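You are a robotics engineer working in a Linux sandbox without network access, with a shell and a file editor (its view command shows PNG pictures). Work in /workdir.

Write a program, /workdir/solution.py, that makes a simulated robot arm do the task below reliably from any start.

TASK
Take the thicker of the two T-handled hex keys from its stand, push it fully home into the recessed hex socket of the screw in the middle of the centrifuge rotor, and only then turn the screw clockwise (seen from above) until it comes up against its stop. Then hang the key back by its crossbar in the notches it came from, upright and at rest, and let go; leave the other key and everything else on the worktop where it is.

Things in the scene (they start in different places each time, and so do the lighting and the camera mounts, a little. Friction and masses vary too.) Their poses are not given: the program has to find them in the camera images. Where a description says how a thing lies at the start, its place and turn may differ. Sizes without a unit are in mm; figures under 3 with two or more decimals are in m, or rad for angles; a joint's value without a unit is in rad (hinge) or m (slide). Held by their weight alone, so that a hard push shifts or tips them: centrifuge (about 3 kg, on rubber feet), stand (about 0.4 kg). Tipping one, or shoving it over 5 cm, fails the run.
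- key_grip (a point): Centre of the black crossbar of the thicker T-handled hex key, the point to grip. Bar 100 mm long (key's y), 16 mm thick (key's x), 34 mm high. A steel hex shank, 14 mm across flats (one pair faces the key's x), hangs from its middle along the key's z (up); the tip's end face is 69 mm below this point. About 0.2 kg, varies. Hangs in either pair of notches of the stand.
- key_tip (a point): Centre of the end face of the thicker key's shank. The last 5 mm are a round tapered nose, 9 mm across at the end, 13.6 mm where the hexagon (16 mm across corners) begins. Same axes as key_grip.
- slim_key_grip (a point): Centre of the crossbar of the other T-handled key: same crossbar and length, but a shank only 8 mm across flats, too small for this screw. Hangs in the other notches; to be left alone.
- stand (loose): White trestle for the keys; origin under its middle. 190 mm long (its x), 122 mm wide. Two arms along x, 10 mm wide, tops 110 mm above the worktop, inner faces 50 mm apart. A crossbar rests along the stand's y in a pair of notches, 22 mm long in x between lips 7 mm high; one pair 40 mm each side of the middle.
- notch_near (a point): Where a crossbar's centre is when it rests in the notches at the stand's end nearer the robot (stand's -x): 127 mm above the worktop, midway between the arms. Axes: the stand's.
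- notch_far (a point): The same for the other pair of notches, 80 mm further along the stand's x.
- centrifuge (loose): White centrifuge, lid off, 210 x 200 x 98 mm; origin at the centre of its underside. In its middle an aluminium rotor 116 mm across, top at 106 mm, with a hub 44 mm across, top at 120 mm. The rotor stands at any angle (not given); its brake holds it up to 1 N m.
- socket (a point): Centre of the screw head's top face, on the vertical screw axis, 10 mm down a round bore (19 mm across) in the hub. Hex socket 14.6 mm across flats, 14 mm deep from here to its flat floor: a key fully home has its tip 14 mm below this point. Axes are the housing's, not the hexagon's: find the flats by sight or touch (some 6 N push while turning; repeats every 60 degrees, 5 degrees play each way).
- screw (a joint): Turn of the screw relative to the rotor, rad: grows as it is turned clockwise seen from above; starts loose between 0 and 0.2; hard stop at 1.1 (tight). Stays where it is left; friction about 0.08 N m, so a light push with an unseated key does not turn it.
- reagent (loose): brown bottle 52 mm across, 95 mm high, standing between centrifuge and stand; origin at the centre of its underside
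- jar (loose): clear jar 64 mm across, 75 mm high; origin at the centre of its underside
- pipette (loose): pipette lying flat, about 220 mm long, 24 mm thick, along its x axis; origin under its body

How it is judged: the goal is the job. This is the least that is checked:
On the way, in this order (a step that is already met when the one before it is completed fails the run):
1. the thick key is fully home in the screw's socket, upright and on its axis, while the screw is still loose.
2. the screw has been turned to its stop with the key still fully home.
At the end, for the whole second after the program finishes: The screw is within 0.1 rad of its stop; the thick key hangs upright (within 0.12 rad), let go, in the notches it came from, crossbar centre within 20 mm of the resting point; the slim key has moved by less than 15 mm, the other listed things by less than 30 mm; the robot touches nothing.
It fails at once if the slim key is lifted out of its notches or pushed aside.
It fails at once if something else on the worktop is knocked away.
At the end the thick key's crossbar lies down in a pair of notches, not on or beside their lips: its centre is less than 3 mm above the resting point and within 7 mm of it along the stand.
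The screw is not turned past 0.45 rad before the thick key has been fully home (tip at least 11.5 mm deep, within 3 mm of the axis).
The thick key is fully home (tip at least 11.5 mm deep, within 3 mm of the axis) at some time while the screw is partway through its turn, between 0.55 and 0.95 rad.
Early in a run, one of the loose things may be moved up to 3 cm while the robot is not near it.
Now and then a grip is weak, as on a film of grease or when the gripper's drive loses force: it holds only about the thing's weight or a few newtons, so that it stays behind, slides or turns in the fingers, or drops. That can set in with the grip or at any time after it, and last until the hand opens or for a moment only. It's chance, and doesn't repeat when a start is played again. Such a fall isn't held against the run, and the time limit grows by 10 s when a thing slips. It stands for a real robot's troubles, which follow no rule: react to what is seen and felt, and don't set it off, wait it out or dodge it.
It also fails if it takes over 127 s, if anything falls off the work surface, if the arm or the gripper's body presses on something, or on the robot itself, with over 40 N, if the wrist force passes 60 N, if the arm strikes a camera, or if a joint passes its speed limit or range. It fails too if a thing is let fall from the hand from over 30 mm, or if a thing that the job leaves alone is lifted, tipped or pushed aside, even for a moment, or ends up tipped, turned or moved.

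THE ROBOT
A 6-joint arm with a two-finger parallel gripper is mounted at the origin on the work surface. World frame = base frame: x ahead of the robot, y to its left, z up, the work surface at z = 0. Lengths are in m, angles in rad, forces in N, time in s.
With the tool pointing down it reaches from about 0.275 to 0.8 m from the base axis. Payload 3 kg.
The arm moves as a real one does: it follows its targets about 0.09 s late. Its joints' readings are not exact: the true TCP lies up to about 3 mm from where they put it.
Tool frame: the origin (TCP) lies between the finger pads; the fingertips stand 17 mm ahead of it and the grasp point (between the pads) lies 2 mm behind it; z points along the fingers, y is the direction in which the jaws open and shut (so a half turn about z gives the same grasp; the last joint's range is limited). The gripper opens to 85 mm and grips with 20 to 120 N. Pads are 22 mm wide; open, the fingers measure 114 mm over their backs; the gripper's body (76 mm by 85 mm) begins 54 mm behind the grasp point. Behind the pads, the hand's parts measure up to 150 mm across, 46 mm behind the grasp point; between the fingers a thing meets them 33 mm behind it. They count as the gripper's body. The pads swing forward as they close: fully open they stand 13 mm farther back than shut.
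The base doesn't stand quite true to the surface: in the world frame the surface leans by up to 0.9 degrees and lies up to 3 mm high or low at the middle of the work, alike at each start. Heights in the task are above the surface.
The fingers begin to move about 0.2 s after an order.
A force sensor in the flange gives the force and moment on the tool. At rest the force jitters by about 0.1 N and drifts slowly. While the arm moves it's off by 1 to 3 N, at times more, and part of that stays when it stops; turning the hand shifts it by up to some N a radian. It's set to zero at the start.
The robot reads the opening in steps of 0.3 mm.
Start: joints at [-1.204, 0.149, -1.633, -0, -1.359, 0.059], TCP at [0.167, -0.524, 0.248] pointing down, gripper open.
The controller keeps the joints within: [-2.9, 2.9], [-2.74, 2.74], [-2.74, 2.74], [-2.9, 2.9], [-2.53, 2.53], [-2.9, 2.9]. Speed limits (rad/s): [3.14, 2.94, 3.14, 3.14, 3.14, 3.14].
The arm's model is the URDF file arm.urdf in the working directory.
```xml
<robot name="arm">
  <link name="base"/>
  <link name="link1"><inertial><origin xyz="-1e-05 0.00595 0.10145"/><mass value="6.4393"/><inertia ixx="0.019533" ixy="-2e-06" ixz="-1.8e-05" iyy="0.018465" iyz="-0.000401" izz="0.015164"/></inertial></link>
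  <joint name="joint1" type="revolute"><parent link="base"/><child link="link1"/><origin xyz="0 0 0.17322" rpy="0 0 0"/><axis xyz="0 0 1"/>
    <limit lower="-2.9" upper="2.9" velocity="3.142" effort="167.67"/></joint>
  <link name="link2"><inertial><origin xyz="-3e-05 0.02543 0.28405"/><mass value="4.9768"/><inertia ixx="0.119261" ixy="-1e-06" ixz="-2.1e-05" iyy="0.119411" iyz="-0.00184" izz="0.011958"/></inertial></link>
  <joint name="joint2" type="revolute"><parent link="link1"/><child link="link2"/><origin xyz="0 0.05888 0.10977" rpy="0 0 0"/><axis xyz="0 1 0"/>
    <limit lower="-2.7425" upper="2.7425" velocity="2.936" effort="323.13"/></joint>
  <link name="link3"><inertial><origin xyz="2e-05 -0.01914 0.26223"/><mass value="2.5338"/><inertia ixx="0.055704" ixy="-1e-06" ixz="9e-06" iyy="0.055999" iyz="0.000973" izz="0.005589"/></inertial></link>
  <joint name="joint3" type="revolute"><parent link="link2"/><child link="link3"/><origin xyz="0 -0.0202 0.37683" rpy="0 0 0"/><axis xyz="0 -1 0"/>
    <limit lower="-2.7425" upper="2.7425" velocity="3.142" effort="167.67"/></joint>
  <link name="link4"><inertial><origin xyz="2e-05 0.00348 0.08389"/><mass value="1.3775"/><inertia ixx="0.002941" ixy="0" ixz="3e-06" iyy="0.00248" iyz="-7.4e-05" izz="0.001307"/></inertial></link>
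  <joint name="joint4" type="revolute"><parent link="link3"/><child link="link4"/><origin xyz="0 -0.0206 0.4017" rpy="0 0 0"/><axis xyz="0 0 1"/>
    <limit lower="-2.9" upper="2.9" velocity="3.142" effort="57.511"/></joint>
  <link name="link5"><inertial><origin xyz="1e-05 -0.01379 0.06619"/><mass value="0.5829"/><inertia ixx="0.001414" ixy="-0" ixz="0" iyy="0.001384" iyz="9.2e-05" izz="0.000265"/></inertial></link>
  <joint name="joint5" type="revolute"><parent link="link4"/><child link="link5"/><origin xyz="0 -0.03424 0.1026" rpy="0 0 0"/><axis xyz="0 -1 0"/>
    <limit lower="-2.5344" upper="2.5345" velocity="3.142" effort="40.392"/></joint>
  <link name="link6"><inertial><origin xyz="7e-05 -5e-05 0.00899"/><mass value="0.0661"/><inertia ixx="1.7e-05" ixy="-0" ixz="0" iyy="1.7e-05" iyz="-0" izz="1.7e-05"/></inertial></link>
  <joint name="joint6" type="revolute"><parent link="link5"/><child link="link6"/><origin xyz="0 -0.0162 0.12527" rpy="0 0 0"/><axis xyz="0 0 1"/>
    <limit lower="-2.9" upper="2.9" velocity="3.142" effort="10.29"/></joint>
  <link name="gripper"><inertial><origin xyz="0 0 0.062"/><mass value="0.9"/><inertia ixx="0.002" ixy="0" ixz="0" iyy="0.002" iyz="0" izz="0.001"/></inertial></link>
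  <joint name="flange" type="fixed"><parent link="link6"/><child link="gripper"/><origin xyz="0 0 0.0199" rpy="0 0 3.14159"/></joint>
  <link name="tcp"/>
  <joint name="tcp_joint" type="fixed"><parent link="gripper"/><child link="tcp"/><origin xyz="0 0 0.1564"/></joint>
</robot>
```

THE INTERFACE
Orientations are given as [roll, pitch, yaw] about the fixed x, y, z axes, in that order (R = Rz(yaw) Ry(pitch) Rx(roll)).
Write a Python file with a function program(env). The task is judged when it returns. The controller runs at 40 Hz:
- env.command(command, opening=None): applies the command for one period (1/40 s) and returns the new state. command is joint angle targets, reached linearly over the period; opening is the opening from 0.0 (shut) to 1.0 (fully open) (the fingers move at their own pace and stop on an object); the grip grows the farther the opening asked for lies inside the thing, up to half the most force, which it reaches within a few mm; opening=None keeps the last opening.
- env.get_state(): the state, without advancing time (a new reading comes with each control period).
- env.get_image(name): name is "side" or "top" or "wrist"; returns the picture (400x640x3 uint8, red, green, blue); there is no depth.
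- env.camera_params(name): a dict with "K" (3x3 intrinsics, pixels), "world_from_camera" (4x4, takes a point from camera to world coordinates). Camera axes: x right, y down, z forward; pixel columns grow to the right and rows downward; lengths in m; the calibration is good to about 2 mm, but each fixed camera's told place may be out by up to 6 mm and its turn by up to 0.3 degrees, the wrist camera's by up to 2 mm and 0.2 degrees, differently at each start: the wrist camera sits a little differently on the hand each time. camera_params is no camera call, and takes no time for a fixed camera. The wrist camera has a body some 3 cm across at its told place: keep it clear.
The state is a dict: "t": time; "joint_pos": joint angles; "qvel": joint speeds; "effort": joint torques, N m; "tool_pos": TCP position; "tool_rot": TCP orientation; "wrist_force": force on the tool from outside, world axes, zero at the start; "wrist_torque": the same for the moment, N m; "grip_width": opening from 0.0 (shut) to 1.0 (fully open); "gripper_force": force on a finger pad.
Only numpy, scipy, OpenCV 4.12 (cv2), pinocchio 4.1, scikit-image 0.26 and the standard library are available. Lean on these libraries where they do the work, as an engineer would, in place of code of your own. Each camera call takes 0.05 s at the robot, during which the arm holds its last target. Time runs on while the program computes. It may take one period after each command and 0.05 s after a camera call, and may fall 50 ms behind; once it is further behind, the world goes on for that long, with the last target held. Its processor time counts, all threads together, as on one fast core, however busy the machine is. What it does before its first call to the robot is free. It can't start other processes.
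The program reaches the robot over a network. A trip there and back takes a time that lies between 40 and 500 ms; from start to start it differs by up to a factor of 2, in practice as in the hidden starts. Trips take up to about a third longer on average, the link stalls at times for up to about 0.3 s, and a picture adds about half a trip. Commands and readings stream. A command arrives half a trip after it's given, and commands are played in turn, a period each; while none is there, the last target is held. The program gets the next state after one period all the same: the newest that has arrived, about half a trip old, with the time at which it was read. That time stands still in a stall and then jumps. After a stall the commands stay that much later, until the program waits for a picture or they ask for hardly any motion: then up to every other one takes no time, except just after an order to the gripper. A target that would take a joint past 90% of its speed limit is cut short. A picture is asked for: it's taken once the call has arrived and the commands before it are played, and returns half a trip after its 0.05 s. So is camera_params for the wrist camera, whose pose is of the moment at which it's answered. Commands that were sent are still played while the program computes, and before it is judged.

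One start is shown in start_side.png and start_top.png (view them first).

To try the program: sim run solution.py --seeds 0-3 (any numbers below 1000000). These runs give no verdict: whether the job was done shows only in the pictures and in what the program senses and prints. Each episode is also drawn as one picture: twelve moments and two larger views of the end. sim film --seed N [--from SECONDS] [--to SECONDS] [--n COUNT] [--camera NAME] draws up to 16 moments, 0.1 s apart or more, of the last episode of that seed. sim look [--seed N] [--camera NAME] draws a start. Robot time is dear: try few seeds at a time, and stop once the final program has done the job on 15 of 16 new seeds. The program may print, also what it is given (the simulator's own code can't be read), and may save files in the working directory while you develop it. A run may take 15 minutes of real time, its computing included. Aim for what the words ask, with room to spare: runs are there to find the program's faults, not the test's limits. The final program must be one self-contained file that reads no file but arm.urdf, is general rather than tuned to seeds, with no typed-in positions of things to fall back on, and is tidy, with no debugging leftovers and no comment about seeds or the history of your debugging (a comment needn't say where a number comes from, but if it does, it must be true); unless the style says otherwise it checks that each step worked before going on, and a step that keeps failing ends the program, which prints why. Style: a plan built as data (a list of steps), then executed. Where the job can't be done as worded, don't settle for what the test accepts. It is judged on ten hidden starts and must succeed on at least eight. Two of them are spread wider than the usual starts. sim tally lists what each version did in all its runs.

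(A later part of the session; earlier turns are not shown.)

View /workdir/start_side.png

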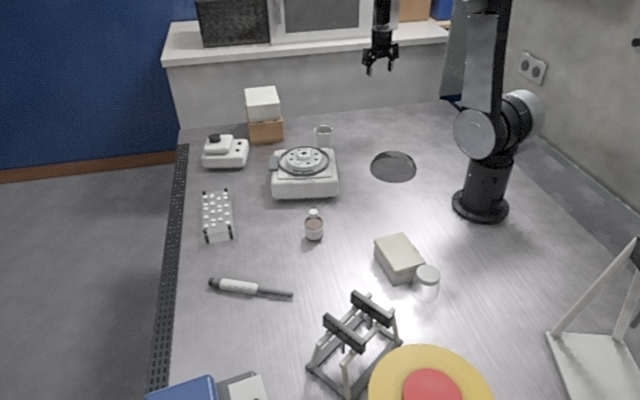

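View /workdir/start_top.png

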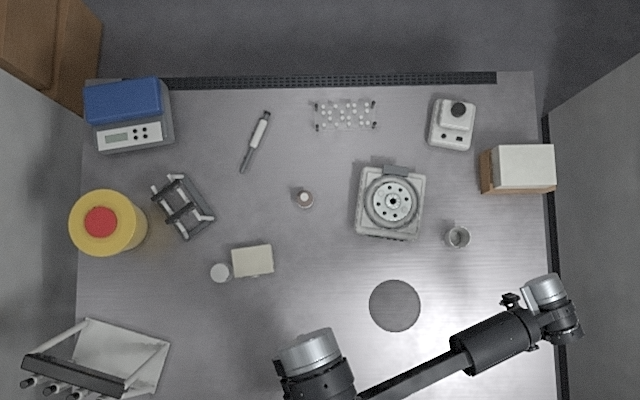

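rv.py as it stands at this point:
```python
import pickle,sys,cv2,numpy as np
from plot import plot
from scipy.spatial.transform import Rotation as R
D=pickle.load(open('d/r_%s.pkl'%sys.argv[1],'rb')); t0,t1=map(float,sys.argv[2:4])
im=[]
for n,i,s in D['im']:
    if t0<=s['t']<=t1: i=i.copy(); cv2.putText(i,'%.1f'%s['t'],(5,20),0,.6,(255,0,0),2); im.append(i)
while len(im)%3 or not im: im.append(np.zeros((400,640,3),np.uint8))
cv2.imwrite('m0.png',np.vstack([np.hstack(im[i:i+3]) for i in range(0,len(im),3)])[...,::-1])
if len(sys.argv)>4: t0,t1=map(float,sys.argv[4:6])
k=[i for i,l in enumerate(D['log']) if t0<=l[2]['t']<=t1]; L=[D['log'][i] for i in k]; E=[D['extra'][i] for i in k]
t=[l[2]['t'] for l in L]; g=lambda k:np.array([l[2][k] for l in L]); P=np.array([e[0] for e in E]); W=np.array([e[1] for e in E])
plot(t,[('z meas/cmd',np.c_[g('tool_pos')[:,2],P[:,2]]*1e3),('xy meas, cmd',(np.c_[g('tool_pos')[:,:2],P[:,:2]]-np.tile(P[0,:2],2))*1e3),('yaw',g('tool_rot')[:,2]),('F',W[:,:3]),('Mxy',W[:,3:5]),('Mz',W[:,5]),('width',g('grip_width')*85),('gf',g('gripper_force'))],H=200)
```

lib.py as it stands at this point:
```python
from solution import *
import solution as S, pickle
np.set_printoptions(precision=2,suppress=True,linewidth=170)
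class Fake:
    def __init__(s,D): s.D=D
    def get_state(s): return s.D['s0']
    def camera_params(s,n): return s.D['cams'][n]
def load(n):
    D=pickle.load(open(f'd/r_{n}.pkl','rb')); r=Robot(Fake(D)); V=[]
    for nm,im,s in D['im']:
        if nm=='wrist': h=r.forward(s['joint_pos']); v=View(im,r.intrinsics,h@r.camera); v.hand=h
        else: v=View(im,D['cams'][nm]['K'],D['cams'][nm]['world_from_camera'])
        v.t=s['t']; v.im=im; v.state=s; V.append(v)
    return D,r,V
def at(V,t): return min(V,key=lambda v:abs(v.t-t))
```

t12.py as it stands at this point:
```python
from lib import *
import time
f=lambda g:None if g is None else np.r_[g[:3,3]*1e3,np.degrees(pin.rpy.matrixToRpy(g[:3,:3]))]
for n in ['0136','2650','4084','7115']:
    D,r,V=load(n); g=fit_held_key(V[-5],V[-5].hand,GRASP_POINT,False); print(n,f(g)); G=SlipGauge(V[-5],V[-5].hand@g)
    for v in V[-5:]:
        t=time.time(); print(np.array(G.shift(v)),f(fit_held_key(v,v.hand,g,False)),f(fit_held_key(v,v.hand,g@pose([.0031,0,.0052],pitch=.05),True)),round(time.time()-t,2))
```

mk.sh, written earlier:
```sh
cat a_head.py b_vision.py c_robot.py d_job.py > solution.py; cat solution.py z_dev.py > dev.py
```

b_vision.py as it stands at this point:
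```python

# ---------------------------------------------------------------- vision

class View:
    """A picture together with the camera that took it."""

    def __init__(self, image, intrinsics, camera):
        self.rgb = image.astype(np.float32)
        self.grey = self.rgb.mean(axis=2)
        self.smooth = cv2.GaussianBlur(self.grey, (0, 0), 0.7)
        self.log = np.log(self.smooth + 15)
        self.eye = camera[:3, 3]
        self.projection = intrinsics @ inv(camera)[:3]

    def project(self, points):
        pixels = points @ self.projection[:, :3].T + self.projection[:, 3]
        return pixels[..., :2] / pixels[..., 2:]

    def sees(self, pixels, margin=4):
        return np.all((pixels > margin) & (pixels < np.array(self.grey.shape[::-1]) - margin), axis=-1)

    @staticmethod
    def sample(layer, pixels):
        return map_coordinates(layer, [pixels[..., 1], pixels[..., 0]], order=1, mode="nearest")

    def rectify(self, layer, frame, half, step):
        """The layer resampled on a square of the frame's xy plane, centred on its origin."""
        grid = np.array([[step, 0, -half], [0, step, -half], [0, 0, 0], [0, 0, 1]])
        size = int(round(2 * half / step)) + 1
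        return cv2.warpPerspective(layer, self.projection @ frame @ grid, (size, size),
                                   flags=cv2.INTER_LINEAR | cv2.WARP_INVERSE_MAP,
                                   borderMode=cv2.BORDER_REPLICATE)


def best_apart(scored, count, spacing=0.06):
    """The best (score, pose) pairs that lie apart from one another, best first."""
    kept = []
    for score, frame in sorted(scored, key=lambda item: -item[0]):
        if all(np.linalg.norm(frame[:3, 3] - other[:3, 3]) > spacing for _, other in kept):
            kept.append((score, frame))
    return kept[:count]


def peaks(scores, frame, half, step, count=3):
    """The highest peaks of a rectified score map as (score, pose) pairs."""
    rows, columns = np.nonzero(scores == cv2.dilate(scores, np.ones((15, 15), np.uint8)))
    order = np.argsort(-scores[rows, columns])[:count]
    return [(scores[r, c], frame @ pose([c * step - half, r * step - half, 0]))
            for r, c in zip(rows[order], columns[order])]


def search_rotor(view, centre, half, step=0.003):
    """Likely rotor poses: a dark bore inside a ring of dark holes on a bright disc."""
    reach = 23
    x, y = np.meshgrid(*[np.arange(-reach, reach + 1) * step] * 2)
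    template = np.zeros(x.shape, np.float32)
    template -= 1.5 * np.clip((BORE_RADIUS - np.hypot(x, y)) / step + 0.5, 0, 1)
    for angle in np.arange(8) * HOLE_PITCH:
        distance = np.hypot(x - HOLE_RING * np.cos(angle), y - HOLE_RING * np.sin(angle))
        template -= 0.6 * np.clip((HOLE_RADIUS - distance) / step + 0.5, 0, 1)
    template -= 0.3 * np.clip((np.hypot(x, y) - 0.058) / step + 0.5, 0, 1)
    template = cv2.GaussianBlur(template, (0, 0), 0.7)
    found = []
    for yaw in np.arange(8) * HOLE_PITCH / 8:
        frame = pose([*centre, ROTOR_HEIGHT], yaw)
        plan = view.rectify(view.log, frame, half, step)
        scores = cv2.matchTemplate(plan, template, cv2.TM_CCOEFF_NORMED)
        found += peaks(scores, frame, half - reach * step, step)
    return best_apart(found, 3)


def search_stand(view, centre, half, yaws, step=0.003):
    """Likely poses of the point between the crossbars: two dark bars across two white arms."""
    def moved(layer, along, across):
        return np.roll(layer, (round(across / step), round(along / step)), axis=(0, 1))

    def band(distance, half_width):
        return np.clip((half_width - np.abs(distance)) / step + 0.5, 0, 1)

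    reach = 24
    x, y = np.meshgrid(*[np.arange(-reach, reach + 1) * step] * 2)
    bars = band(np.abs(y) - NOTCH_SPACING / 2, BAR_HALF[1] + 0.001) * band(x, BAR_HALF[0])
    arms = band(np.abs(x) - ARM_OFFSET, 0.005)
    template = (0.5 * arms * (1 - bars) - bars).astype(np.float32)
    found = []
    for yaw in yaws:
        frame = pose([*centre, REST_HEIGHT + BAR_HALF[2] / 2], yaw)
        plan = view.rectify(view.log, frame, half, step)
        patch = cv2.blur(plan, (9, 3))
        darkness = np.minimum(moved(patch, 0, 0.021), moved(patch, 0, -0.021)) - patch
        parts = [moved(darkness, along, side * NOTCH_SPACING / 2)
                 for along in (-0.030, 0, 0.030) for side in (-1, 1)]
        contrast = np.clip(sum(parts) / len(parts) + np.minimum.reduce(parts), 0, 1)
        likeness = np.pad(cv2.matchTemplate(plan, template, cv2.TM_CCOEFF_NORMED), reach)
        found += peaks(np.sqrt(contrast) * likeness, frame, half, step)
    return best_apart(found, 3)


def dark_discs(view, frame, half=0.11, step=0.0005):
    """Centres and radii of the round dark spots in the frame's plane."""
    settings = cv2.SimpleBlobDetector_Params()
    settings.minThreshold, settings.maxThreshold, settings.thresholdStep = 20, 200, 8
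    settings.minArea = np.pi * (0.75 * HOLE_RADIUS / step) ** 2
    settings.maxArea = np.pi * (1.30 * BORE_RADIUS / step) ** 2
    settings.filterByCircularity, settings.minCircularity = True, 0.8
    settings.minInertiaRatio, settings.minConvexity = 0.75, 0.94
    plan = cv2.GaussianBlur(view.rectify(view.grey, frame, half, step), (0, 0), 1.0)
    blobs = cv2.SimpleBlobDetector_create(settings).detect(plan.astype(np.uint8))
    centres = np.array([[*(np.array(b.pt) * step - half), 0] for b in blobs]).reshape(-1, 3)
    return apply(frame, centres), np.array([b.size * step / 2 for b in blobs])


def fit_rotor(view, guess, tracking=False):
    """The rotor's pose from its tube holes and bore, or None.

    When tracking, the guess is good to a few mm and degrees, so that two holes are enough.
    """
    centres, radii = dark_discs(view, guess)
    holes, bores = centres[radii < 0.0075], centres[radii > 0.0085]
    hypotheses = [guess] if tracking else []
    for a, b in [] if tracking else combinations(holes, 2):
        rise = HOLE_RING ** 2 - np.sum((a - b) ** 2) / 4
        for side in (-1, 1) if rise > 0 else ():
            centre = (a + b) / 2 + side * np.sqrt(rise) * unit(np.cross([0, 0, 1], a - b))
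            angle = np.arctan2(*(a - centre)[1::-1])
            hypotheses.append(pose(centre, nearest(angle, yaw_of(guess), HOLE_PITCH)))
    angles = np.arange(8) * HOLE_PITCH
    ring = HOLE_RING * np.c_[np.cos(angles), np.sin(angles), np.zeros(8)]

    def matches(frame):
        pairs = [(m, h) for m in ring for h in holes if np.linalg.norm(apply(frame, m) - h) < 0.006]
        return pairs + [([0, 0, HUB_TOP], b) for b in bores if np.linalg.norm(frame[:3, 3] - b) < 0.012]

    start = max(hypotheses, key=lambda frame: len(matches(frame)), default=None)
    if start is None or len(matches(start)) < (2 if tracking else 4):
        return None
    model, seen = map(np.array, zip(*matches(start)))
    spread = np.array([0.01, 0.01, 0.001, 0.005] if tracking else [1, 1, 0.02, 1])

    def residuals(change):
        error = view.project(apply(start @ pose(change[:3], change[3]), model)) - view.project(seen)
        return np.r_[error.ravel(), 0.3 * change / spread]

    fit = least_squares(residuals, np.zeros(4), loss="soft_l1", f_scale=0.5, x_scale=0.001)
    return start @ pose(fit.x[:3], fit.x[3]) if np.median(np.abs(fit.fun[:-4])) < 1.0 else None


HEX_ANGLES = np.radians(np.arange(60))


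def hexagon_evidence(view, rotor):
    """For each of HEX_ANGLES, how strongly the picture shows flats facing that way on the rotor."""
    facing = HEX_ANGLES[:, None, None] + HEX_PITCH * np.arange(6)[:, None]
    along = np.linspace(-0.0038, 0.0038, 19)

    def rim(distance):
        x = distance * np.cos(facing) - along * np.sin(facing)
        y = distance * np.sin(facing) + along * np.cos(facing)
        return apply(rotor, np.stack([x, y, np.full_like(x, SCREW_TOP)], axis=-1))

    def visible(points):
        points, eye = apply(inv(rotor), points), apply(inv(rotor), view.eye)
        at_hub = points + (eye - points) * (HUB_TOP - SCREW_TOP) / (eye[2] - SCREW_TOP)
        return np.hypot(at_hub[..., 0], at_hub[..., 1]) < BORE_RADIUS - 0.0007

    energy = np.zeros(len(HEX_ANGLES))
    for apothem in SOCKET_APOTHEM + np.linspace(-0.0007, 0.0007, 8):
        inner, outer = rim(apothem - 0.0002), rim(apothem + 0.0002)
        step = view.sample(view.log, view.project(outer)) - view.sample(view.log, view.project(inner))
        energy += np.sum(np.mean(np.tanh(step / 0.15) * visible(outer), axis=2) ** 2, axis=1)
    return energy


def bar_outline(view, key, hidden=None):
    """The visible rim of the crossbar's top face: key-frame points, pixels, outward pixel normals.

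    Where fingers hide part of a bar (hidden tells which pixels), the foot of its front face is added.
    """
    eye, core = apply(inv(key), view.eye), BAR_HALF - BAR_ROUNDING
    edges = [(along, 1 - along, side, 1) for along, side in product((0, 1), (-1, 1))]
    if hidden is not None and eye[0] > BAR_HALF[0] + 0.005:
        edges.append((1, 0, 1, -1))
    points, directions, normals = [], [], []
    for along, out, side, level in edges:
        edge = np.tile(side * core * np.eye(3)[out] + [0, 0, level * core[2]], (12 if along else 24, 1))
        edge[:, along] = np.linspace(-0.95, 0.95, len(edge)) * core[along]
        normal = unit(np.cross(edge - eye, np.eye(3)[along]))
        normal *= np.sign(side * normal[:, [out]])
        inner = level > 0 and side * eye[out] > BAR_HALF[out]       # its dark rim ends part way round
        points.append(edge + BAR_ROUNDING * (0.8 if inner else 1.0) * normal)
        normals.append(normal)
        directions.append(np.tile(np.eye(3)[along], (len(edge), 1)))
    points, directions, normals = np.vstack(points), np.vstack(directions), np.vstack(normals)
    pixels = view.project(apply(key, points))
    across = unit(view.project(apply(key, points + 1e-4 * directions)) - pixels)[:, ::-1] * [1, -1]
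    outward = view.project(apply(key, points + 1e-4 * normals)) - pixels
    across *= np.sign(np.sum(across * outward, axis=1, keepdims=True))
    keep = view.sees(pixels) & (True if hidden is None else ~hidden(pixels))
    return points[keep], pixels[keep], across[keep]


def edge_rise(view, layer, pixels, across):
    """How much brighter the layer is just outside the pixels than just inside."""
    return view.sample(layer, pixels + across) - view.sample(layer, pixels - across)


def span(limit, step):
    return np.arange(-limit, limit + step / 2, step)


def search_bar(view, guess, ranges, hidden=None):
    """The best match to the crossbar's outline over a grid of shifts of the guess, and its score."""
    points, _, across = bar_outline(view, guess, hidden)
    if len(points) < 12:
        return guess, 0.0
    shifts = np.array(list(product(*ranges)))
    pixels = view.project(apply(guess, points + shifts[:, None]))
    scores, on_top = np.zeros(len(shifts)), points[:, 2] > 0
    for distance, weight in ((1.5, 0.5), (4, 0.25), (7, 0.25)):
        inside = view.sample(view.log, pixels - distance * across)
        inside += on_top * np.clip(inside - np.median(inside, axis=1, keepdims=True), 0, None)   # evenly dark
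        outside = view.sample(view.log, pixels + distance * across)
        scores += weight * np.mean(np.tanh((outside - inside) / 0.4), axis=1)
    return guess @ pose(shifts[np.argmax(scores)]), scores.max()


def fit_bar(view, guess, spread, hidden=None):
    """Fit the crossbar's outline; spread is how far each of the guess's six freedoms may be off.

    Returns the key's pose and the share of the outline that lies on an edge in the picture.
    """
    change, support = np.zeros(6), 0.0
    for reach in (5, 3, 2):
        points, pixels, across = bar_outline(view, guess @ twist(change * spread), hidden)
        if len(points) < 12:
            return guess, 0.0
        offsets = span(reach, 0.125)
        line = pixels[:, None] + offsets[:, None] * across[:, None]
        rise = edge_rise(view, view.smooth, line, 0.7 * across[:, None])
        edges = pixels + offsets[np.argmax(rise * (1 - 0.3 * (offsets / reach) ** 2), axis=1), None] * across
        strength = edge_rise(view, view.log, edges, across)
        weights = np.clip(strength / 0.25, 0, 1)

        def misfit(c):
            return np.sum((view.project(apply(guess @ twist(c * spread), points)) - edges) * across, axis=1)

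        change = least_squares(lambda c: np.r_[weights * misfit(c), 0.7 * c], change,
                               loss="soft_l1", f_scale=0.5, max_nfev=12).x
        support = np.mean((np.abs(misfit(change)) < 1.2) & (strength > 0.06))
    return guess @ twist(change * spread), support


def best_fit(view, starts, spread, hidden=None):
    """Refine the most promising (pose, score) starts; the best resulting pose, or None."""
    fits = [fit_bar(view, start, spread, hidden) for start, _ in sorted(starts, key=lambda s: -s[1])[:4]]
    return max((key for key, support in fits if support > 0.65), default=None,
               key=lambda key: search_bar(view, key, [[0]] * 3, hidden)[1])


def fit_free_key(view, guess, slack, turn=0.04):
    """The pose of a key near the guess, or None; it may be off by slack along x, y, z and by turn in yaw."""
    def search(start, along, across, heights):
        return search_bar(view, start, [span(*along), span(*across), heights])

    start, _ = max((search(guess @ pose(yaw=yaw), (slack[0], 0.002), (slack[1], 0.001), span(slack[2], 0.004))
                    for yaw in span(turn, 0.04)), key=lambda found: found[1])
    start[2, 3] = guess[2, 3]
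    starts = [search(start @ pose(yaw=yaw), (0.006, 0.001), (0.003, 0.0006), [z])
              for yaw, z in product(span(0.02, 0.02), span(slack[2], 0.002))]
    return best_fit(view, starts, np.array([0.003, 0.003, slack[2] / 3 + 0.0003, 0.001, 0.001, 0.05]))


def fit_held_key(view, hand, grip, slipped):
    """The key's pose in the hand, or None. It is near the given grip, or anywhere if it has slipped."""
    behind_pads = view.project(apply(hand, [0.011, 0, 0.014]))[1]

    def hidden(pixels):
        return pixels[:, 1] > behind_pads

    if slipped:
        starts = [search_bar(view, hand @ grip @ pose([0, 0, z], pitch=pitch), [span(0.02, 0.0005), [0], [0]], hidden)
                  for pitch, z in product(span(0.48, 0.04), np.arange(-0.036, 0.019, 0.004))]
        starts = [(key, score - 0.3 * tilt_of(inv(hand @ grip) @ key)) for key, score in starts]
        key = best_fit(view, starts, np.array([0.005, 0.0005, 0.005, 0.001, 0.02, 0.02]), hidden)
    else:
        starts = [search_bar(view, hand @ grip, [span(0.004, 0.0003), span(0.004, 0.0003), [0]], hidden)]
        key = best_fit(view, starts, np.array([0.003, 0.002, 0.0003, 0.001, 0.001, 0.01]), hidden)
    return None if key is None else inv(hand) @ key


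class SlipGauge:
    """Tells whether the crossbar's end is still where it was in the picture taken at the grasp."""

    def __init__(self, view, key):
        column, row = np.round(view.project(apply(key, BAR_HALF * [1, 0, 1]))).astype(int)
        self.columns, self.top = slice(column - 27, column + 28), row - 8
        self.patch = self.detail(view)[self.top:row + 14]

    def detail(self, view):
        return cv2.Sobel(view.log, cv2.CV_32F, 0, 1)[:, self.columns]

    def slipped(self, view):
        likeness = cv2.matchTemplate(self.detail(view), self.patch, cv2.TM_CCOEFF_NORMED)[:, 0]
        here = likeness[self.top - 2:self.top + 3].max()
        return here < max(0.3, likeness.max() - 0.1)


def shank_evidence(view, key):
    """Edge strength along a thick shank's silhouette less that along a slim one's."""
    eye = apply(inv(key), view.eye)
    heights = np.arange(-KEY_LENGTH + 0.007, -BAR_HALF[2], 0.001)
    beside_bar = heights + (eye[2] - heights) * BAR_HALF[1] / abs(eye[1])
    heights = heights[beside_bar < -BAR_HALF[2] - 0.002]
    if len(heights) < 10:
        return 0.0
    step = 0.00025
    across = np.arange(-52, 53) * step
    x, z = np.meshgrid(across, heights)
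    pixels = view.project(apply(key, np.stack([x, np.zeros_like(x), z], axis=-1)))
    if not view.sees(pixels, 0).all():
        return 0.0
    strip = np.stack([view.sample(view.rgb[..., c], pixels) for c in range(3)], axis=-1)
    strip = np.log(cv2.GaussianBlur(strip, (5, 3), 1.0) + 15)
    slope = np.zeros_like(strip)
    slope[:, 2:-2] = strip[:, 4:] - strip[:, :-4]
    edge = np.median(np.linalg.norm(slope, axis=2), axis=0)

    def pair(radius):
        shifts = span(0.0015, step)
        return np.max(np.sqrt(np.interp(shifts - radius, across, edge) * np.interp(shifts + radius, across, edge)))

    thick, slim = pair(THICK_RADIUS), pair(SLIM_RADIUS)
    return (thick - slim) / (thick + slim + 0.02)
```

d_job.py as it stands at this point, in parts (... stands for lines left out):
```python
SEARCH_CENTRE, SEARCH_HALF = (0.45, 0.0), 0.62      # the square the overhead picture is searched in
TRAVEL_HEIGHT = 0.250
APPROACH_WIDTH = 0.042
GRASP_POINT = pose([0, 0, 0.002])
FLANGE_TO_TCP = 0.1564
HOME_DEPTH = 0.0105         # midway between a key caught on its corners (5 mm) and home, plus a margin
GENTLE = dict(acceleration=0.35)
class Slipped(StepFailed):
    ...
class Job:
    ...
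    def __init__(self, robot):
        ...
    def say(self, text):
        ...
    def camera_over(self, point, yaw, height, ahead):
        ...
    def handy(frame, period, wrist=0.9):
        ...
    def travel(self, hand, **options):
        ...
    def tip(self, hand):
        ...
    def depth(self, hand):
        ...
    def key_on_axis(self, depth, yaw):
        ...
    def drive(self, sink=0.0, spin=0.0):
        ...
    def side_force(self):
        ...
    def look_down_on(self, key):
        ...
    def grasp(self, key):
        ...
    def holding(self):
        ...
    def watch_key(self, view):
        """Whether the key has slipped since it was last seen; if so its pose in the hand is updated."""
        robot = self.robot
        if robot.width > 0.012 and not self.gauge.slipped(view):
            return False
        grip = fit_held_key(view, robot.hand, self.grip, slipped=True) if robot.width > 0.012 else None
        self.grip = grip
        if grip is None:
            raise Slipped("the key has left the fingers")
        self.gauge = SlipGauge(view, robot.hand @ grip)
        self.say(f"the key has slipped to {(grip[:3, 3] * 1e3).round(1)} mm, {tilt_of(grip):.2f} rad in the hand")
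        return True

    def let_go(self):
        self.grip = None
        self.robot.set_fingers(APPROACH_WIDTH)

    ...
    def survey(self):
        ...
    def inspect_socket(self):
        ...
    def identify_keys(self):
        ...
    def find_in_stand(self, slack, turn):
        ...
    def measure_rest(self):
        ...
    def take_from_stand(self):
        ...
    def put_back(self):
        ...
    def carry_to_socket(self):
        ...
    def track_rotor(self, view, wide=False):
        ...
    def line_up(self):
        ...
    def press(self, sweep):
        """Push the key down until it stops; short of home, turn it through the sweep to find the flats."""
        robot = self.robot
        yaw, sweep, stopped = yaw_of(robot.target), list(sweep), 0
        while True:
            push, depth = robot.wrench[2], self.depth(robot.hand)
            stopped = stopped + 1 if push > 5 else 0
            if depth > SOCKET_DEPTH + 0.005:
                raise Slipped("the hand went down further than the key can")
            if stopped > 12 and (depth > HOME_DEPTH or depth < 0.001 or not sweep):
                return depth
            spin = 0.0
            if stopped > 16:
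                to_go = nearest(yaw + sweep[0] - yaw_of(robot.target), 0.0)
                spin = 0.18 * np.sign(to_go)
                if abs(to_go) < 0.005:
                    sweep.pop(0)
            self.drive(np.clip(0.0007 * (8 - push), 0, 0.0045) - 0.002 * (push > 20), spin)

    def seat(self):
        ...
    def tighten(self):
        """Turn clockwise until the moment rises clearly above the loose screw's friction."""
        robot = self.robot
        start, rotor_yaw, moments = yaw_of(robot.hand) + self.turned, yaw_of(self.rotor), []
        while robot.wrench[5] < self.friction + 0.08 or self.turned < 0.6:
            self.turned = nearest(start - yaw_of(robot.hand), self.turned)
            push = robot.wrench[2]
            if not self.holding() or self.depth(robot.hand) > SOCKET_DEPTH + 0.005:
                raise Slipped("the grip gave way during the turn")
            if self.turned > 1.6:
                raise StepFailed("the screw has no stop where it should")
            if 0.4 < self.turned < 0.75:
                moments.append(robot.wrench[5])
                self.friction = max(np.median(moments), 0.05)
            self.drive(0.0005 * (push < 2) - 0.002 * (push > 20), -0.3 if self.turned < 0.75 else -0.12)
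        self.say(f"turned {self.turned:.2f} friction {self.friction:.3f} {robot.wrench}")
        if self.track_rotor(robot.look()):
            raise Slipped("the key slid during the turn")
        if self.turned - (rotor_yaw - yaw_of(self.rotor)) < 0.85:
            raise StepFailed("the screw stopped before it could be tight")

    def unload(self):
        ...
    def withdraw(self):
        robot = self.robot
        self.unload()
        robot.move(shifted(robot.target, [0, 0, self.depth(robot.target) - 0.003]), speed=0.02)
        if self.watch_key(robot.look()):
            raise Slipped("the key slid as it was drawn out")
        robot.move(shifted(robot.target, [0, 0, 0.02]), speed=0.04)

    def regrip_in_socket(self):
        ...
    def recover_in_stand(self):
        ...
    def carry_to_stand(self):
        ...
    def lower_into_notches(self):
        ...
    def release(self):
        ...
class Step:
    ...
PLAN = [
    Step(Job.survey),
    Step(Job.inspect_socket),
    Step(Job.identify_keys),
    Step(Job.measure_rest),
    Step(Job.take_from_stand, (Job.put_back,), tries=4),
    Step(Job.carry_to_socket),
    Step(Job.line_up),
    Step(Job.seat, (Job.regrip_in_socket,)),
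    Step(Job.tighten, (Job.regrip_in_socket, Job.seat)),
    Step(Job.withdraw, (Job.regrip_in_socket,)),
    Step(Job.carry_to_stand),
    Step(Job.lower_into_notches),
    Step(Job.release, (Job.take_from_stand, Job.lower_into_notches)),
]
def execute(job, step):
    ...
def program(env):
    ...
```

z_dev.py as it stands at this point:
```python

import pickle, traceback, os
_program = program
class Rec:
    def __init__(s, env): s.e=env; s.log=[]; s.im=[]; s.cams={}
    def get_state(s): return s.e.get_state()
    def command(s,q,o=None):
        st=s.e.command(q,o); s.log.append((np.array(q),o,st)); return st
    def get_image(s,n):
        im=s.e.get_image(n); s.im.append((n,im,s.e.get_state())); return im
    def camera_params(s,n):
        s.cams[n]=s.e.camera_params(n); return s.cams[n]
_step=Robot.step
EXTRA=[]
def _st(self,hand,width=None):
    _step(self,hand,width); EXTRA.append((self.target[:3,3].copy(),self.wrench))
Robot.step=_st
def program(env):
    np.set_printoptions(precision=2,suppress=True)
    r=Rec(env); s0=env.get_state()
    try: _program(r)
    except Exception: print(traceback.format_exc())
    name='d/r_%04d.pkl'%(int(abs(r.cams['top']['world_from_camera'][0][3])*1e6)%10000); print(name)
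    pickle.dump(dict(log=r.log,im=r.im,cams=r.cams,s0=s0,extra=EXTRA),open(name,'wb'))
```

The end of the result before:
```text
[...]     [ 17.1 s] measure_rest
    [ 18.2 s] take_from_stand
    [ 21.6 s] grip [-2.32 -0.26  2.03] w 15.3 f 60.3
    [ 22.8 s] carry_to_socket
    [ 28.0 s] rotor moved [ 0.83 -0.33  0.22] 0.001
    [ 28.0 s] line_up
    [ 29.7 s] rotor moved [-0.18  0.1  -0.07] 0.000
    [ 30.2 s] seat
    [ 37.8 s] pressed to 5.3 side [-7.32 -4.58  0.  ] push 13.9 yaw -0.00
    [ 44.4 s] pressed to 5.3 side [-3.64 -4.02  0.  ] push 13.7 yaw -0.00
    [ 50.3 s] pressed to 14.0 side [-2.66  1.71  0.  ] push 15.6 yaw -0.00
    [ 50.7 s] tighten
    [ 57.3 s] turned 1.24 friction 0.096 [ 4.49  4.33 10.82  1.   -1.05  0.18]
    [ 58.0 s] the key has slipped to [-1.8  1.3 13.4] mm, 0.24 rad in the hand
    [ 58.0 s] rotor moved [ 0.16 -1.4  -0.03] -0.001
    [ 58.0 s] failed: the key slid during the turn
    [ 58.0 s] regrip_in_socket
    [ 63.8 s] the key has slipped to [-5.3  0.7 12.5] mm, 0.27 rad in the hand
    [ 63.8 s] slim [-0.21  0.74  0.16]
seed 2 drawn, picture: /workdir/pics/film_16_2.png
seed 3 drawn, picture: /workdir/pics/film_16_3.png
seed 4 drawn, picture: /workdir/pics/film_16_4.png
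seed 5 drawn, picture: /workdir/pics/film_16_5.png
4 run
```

```bash
cd /workdir; python rv.py 4084 13 100 32.6 51; sim film --seed 5 --from 49 --to 65.3 --n 16 --camera wrist; python - <<'E'
from lib import *
D,r,V=load('7115'); v=at(V,21.6); print(v.grey[148:195,330:340].mean(1).round())
g=fit_held_key(v,v.hand,GRASP_POINT,False)
im=cv2.resize(v.im,None,fx=5,fy=5,interpolation=cv2.INTER_CUBIC)
for p in bar_outline(v,v.hand@g,lambda p:p[:,1]>315)[1]: cv2.circle(im,tuple(np.round(p*5+2).astype(int)),2,(255,0,0),-1)
cv2.imwrite('m1.png',im[650:1650,1350:2050,::-1])
E
```

View /workdir/m.png

View /workdir/m1.png

```bash
cd /workdir; ls -t pics | head -3
```

```text
picture: /workdir/pics/part_1_5.png
[139. 138. 139. 133. 130. 131. 130. 129. 129. 128. 128. 127. 126. 124. 124. 123. 123. 124. 122. 124. 122. 122. 119. 108.  84.  73.  74.  83.  87.  76.  78.  91. 100.
 100.  92.  84.  78.  73.  72.  71.  69.  69.  70.  70.  70.  70.  70.]
```

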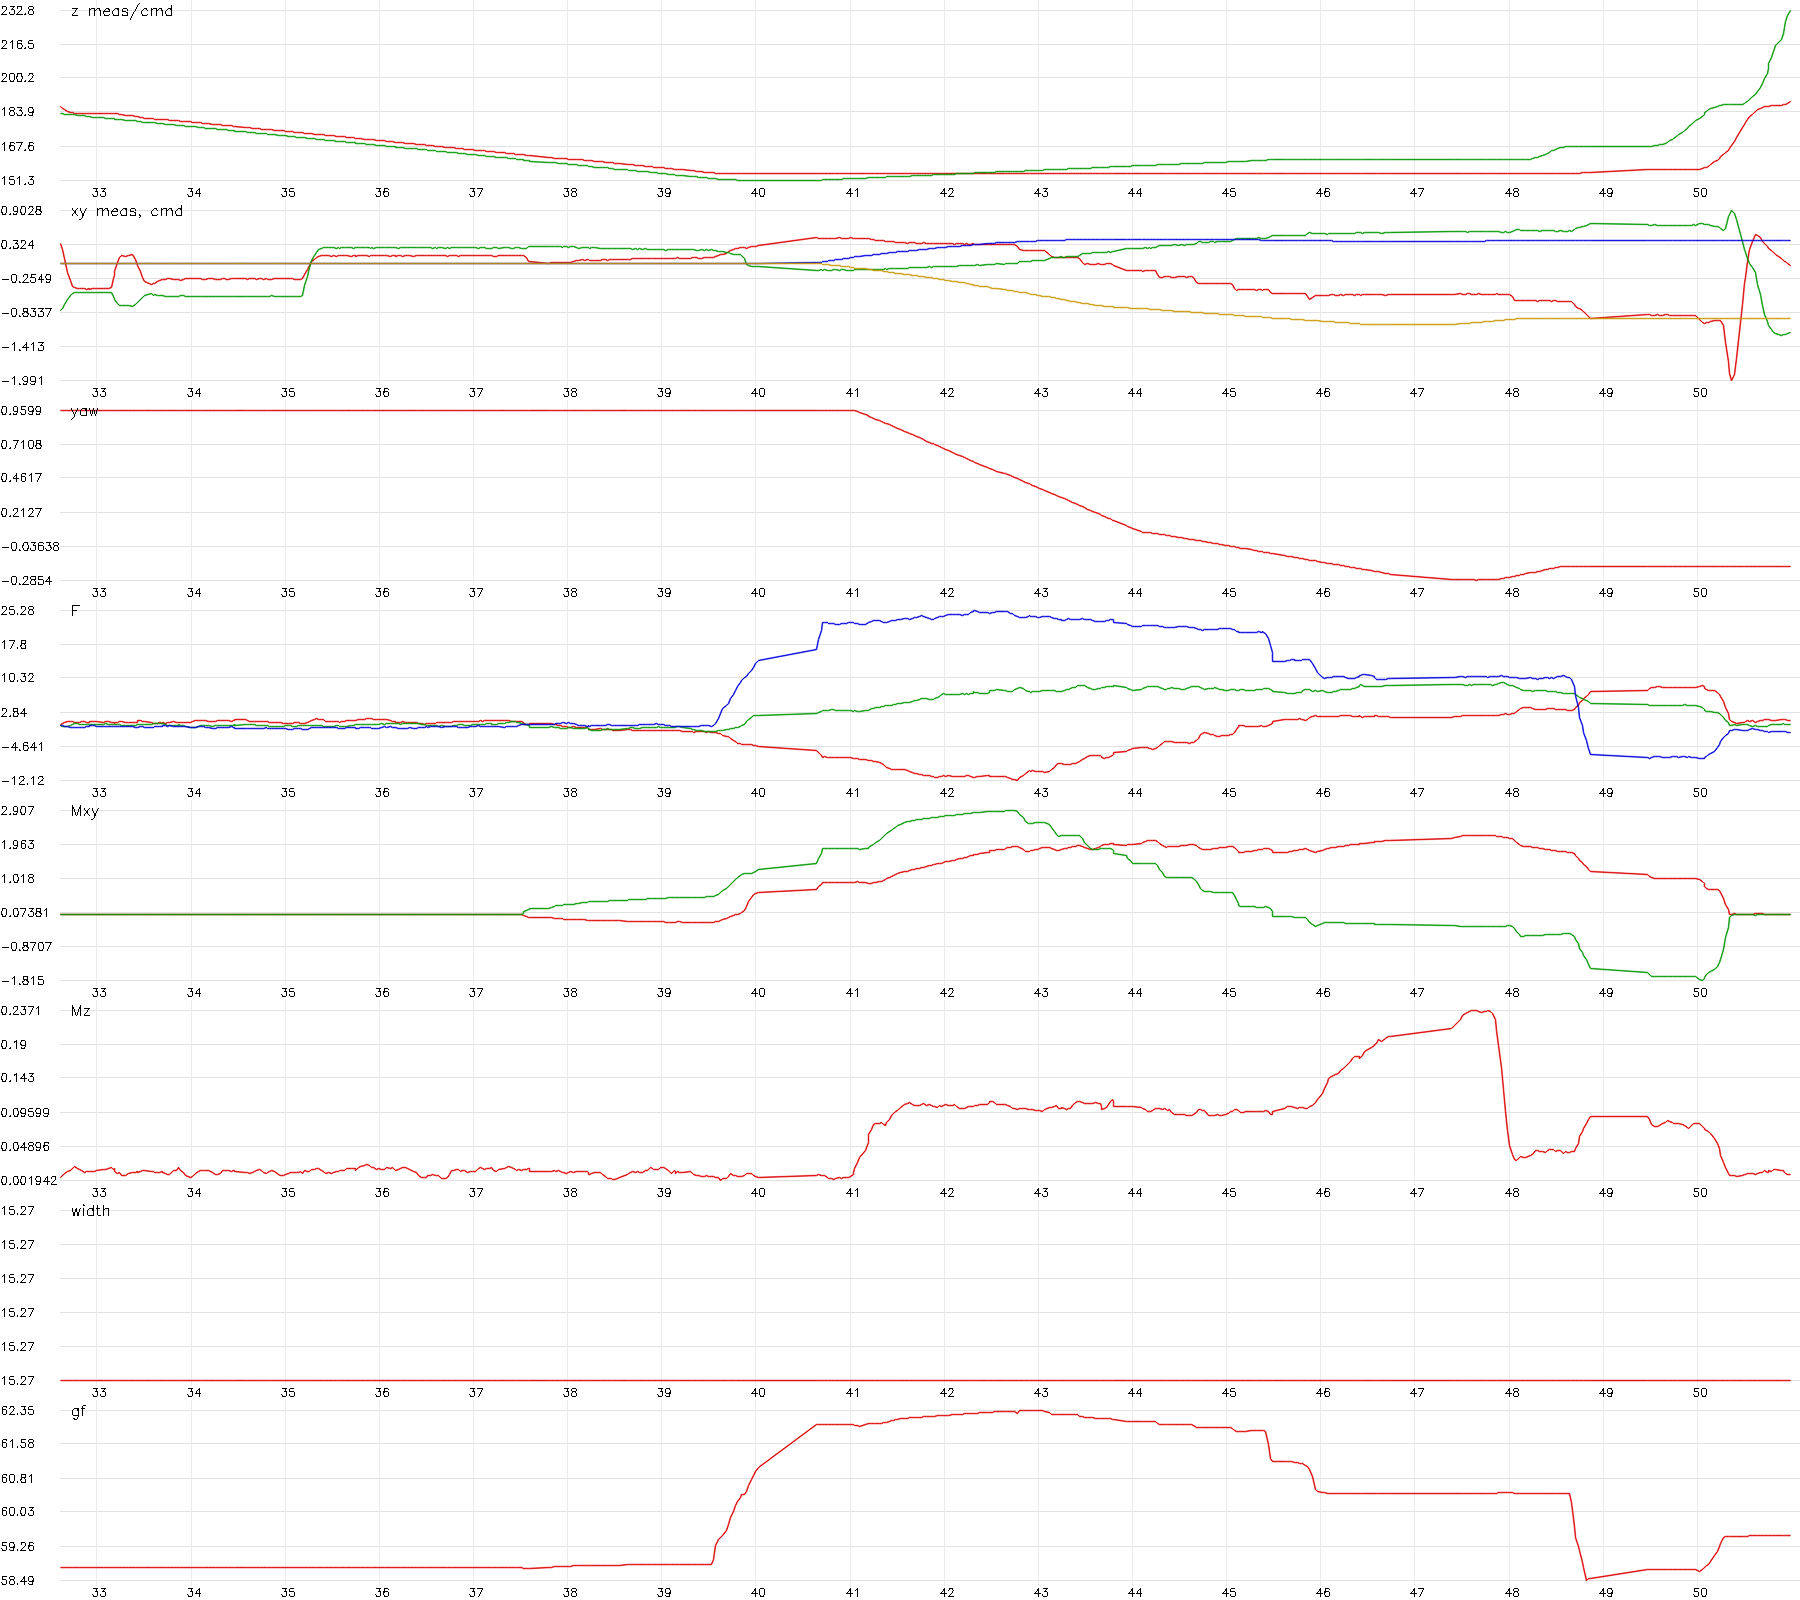

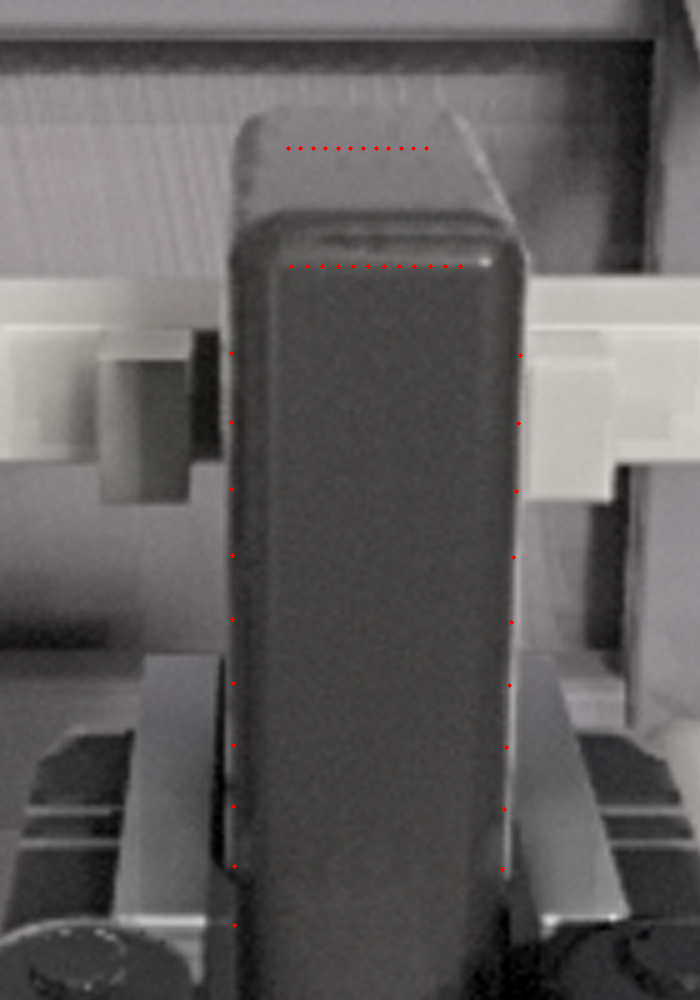

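```text
part_1_5.png
film_16_5.png
film_16_4.png
```

View /workdir/pics/part_1_5.png

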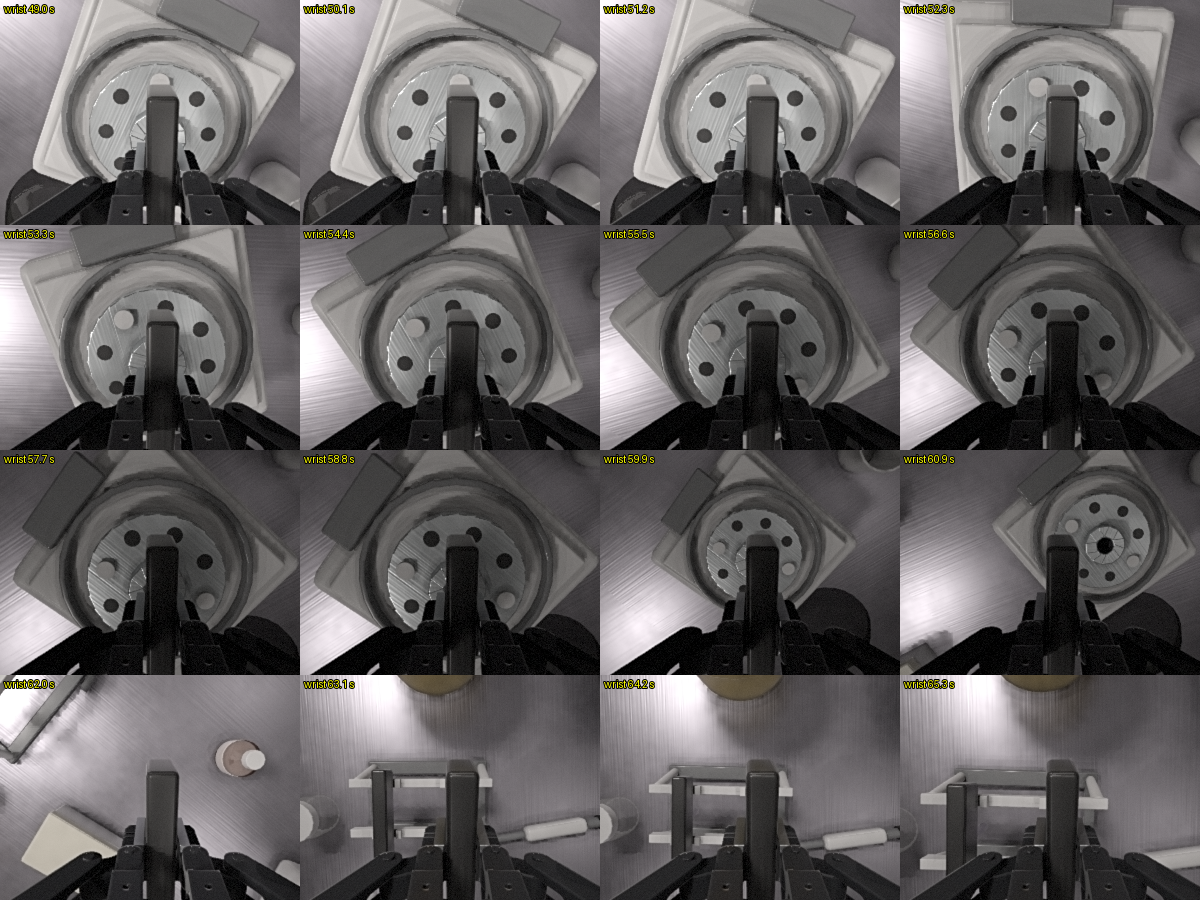

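```bash
cd /workdir; python - <<'E'
s=open('b_vision.py').read()
s=s.replace('''        self.eye = camera''','''        self.matt = cv2.morphologyEx(self.log, cv2.MORPH_OPEN, np.ones((9, 1), np.uint8))   # without glints
        self.eye = camera''')
s=s.replace("inside = view.sample(view.log, pixels - distance","inside = view.sample(view.matt, pixels - distance").replace("outside = view.sample(view.log, pixels + distance","outside = view.sample(view.matt, pixels + distance")
a=s.index("    if slipped:"); b=s.index("class SlipGauge")
s=s[:a]+'''    if slipped:
        starts = [search_bar(view, hand @ grip @ pose([x, 0, z]), [span(0.001, 0.0005), [0], [0]], hidden)
                  for x, z in product(span(0.015, 0.0025), np.arange(-0.036, 0.019, 0.003))]
        starts = [(key, score - 12 * abs((inv(hand @ grip) @ key)[0, 3])) for key, score in starts]
        start, spread = max(starts, key=lambda found: found[1])[0], [0.002, 0.0005, 0.003, 0.001, 0.001, 0.02]
    else:
        start, _ = search_bar(view, hand @ grip, [span(0.004, 0.0003), span(0.004, 0.0003), [0]], hidden)
        spread = [0.003, 0.002, 0.0003, 0.001, 0.001, 0.01]
    key, support = fit_bar(view, start, np.array(spread), hidden)
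    return pose((inv(hand) @ key)[:3, 3]) if support > 0.4 else None


'''+s[b:]
open('b_vision.py','w').write(s)
s=open('d_job.py').read()
s=s.replace('''        self.grip = grip
        if grip is None:
            raise Slipped("the key has left the fingers")
        self.gauge = SlipGauge(view, robot.hand @ grip)
        self.say(f"the key has slipped to {(grip[:3, 3] * 1e3).round(1)} mm, {tilt_of(grip):.2f} rad in the hand")
''','''        if grip is None:
            self.grip = None
            raise Slipped("the key has left the fingers")
        slip = (grip - self.grip)[:3, 3]
        self.say(f"gauge {slip * 1e3}")
        if abs(slip[0]) < 0.0015 and abs(slip[2]) < 0.003:
            return False
        self.grip, self.gauge = grip, SlipGauge(view, robot.hand @ grip)
        self.say(f"the key has slipped by {(slip * 1e3).round(1)} mm in the fingers")
''')
s=s.replace("self.drive(np.clip(0.0007 * (8 - push), 0, 0.0045) - 0.002 * (push > 20), spin)","""limit = 0.002 if SOCKET_DEPTH - 0.002 < self.depth(robot.target) < SOCKET_DEPTH + 0.005 else 0.0045
            self.drive(np.clip(0.0007 * (7 - push), 0, limit), spin)""").replace("stopped + 1 if push > 5","stopped + 1 if push > 4.5")
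s=s.replace("0.0005 * (push < 2) - 0.002 * (push > 20)","0.0005 * (push < 2)")
s=s.replace("self.depth(robot.target) - 0.003]), speed=0.02)","self.depth(robot.target) + 0.002]), speed=0.03)")
open('d_job.py','w').write(s)
s=open('z_dev.py').read().replace("except Exception","except BaseException");open('z_dev.py','w').write(s)
E
sh mk.sh; cat > t12.py <<'E'
from lib import *
import time,glob
f=lambda g:None if g is None else g[:3,3]*1e3
for n in sorted(glob.glob('d/r_*')):
    D,r,V=load(n[4:8]); V=[v for v in V if .012<v.state['grip_width']*.085<.019]
    if not V: continue
    g=fit_held_key(V[0],V[0].hand,GRASP_POINT,False); print(n,f(g)); G=SlipGauge(V[0],V[0].hand@g)
    for v in V[1:]:
        t=time.time(); L=cv2.matchTemplate(G.detail(v), G.patch, cv2.TM_CCOEFF_NORMED)[:, 0]
        print('  ',G.slipped(v),np.array([L[G.top-2:G.top+3].max(),L.max()]),f(fit_held_key(v,v.hand,g,False)),f(fit_held_key(v,v.hand,g,True)),f(fit_held_key(v,v.hand,g@pose([.002,0,.0102]),True)),round(time.time()-t,2))
E
python t12.py
```

```text
d/r_0136.pkl [-0.23 -0.54  1.99]
   False [0.94 0.94] [ 0.48 -0.61  2.17] [ 0.6  -0.63  2.95] [ 0.62 -0.62  3.03] 0.35
   False [0.8 0.8] [-0.1  -0.63  2.25] [ 0.08 -0.6   3.1 ] [ 0.07 -0.61  3.05] 0.34
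   False [0.76 0.76] [-0.13 -0.61  2.24] [ 0.16 -0.62  3.59] [ 0.16 -0.6   3.54] 0.34
   False [0.74 0.74] [-0.12 -0.71  2.26] [ 0.09 -0.72  3.25] [ 0.08 -0.7   3.19] 0.35
d/r_2650.pkl [-1.55  1.36  2.08]
   False [0.97 0.97] [-0.82  1.47  2.3 ] [-0.6   1.55  3.78] [-0.58  1.57  3.83] 0.36
   False [0.94 0.94] [-1.48  1.44  2.3 ] [-1.27  1.46  3.24] [-1.27  1.48  3.22] 0.35
   False [0.94 0.94] [-1.5   1.45  2.25] [-1.31  1.48  3.1 ] [-1.29  1.48  3.14] 0.36
   False [0.9 0.9] [-1.51  1.41  2.25] [-1.36  1.42  2.97] [-1.37  1.41  2.95] 0.35
d/r_3709.pkl [-0.02 -0.03  2.31]
   False [0.98 0.98] [0.01 0.06 2.47] [0.25 0.08 3.52] [0.24 0.09 3.48] 0.36
   False [0.94 0.94] [0.04 0.11 2.6 ] [0.77 0.83 5.82] [0.78 0.83 5.85] 0.36
   False [0.96 0.96] [0.23 0.19 3.29] [0.9  0.79 6.11] [0.88 0.78 6.06] 0.36
   False [0.94 0.94] [0.   0.04 2.49] [0.23 0.09 3.42] [0.21 0.09 3.35] 0.34
   False [0.81 0.81] [0.02 0.1  2.49] [0.22 0.15 3.39] [0.23 0.15 3.41] 0.35
   False [0.78 0.78] [-0.01  0.14  2.46] [0.26 0.22 3.57] [0.24 0.21 3.5 ] 0.34
   False [0.97 0.97] [-0.01  0.11  2.47] [0.21 0.07 3.48] [0.21 0.07 3.45] 0.34
d/r_4084.pkl [-0.95 -0.03  1.6 ]
   False [0.95 0.95] [-1.02 -0.13  1.45] [-1.13 -0.14  0.96] [-1.21 -0.17  0.63] 0.33
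   False [0.69 0.69] [-0.94 -0.32  1.6 ] [-0.93 -0.32  1.65] [-0.97 -0.33  1.48] 0.35
   False [0.59 0.59] [-0.86 -0.27  1.67] [-0.75 -0.27  2.14] [-0.73 -0.28  2.25] 0.34
   False [0.62 0.62] [-1.06 -0.33  1.56] [-1.03 -0.39  1.69] [-1.09 -0.32  1.45] 0.34
   False [0.69 0.69] [-0.84 -0.39  1.53] [-0.99 -0.43  0.9 ] [-0.91 -0.42  1.18] 0.34
   False [0.68 0.68] [-0.86 -0.29  1.59] [-0.85 -0.29  1.62] [-0.82 -0.27  1.74] 0.35
   False [0.88 0.88] [-0.51 -0.11  1.63] [0.15 0.84 4.65] [0.16 0.84 4.68] 0.36
d/r_7115.pkl [0.79 0.1  1.98]
   False [0.95 0.95] [0.81 0.2  2.14] [1.36 0.71 4.53] [1.35 0.71 4.46] 0.36
   False [0.74 0.74] [ 0.66 -0.02  2.01] [ 0.8  -0.09  2.64] [ 0.77 -0.08  2.5 ] 0.35
   False [0.7 0.7] [ 0.67 -0.09  2.1 ] [ 0.89 -0.13  3.08] [ 0.87 -0.13  2.96] 0.35
   False [0.69 0.69] [ 0.61 -0.04  1.97] [ 0.64 -0.01  2.09] [ 0.59 -0.03  1.88] 0.35
   False [0.58 0.58] [ 0.64 -0.16  2.12] [ 0.83 -0.15  2.98] [ 0.82 -0.15  2.93] 0.34
   False [0.55 0.59] [ 0.63 -0.07  2.37] [ 0.91 -0.05  3.63] [ 0.91 -0.05  3.64] 0.36
   False [0.95 0.95] [0.65 0.03 2.03] [0.87 0.15 3.07] [0.85 0.15 3.01] 0.34
```

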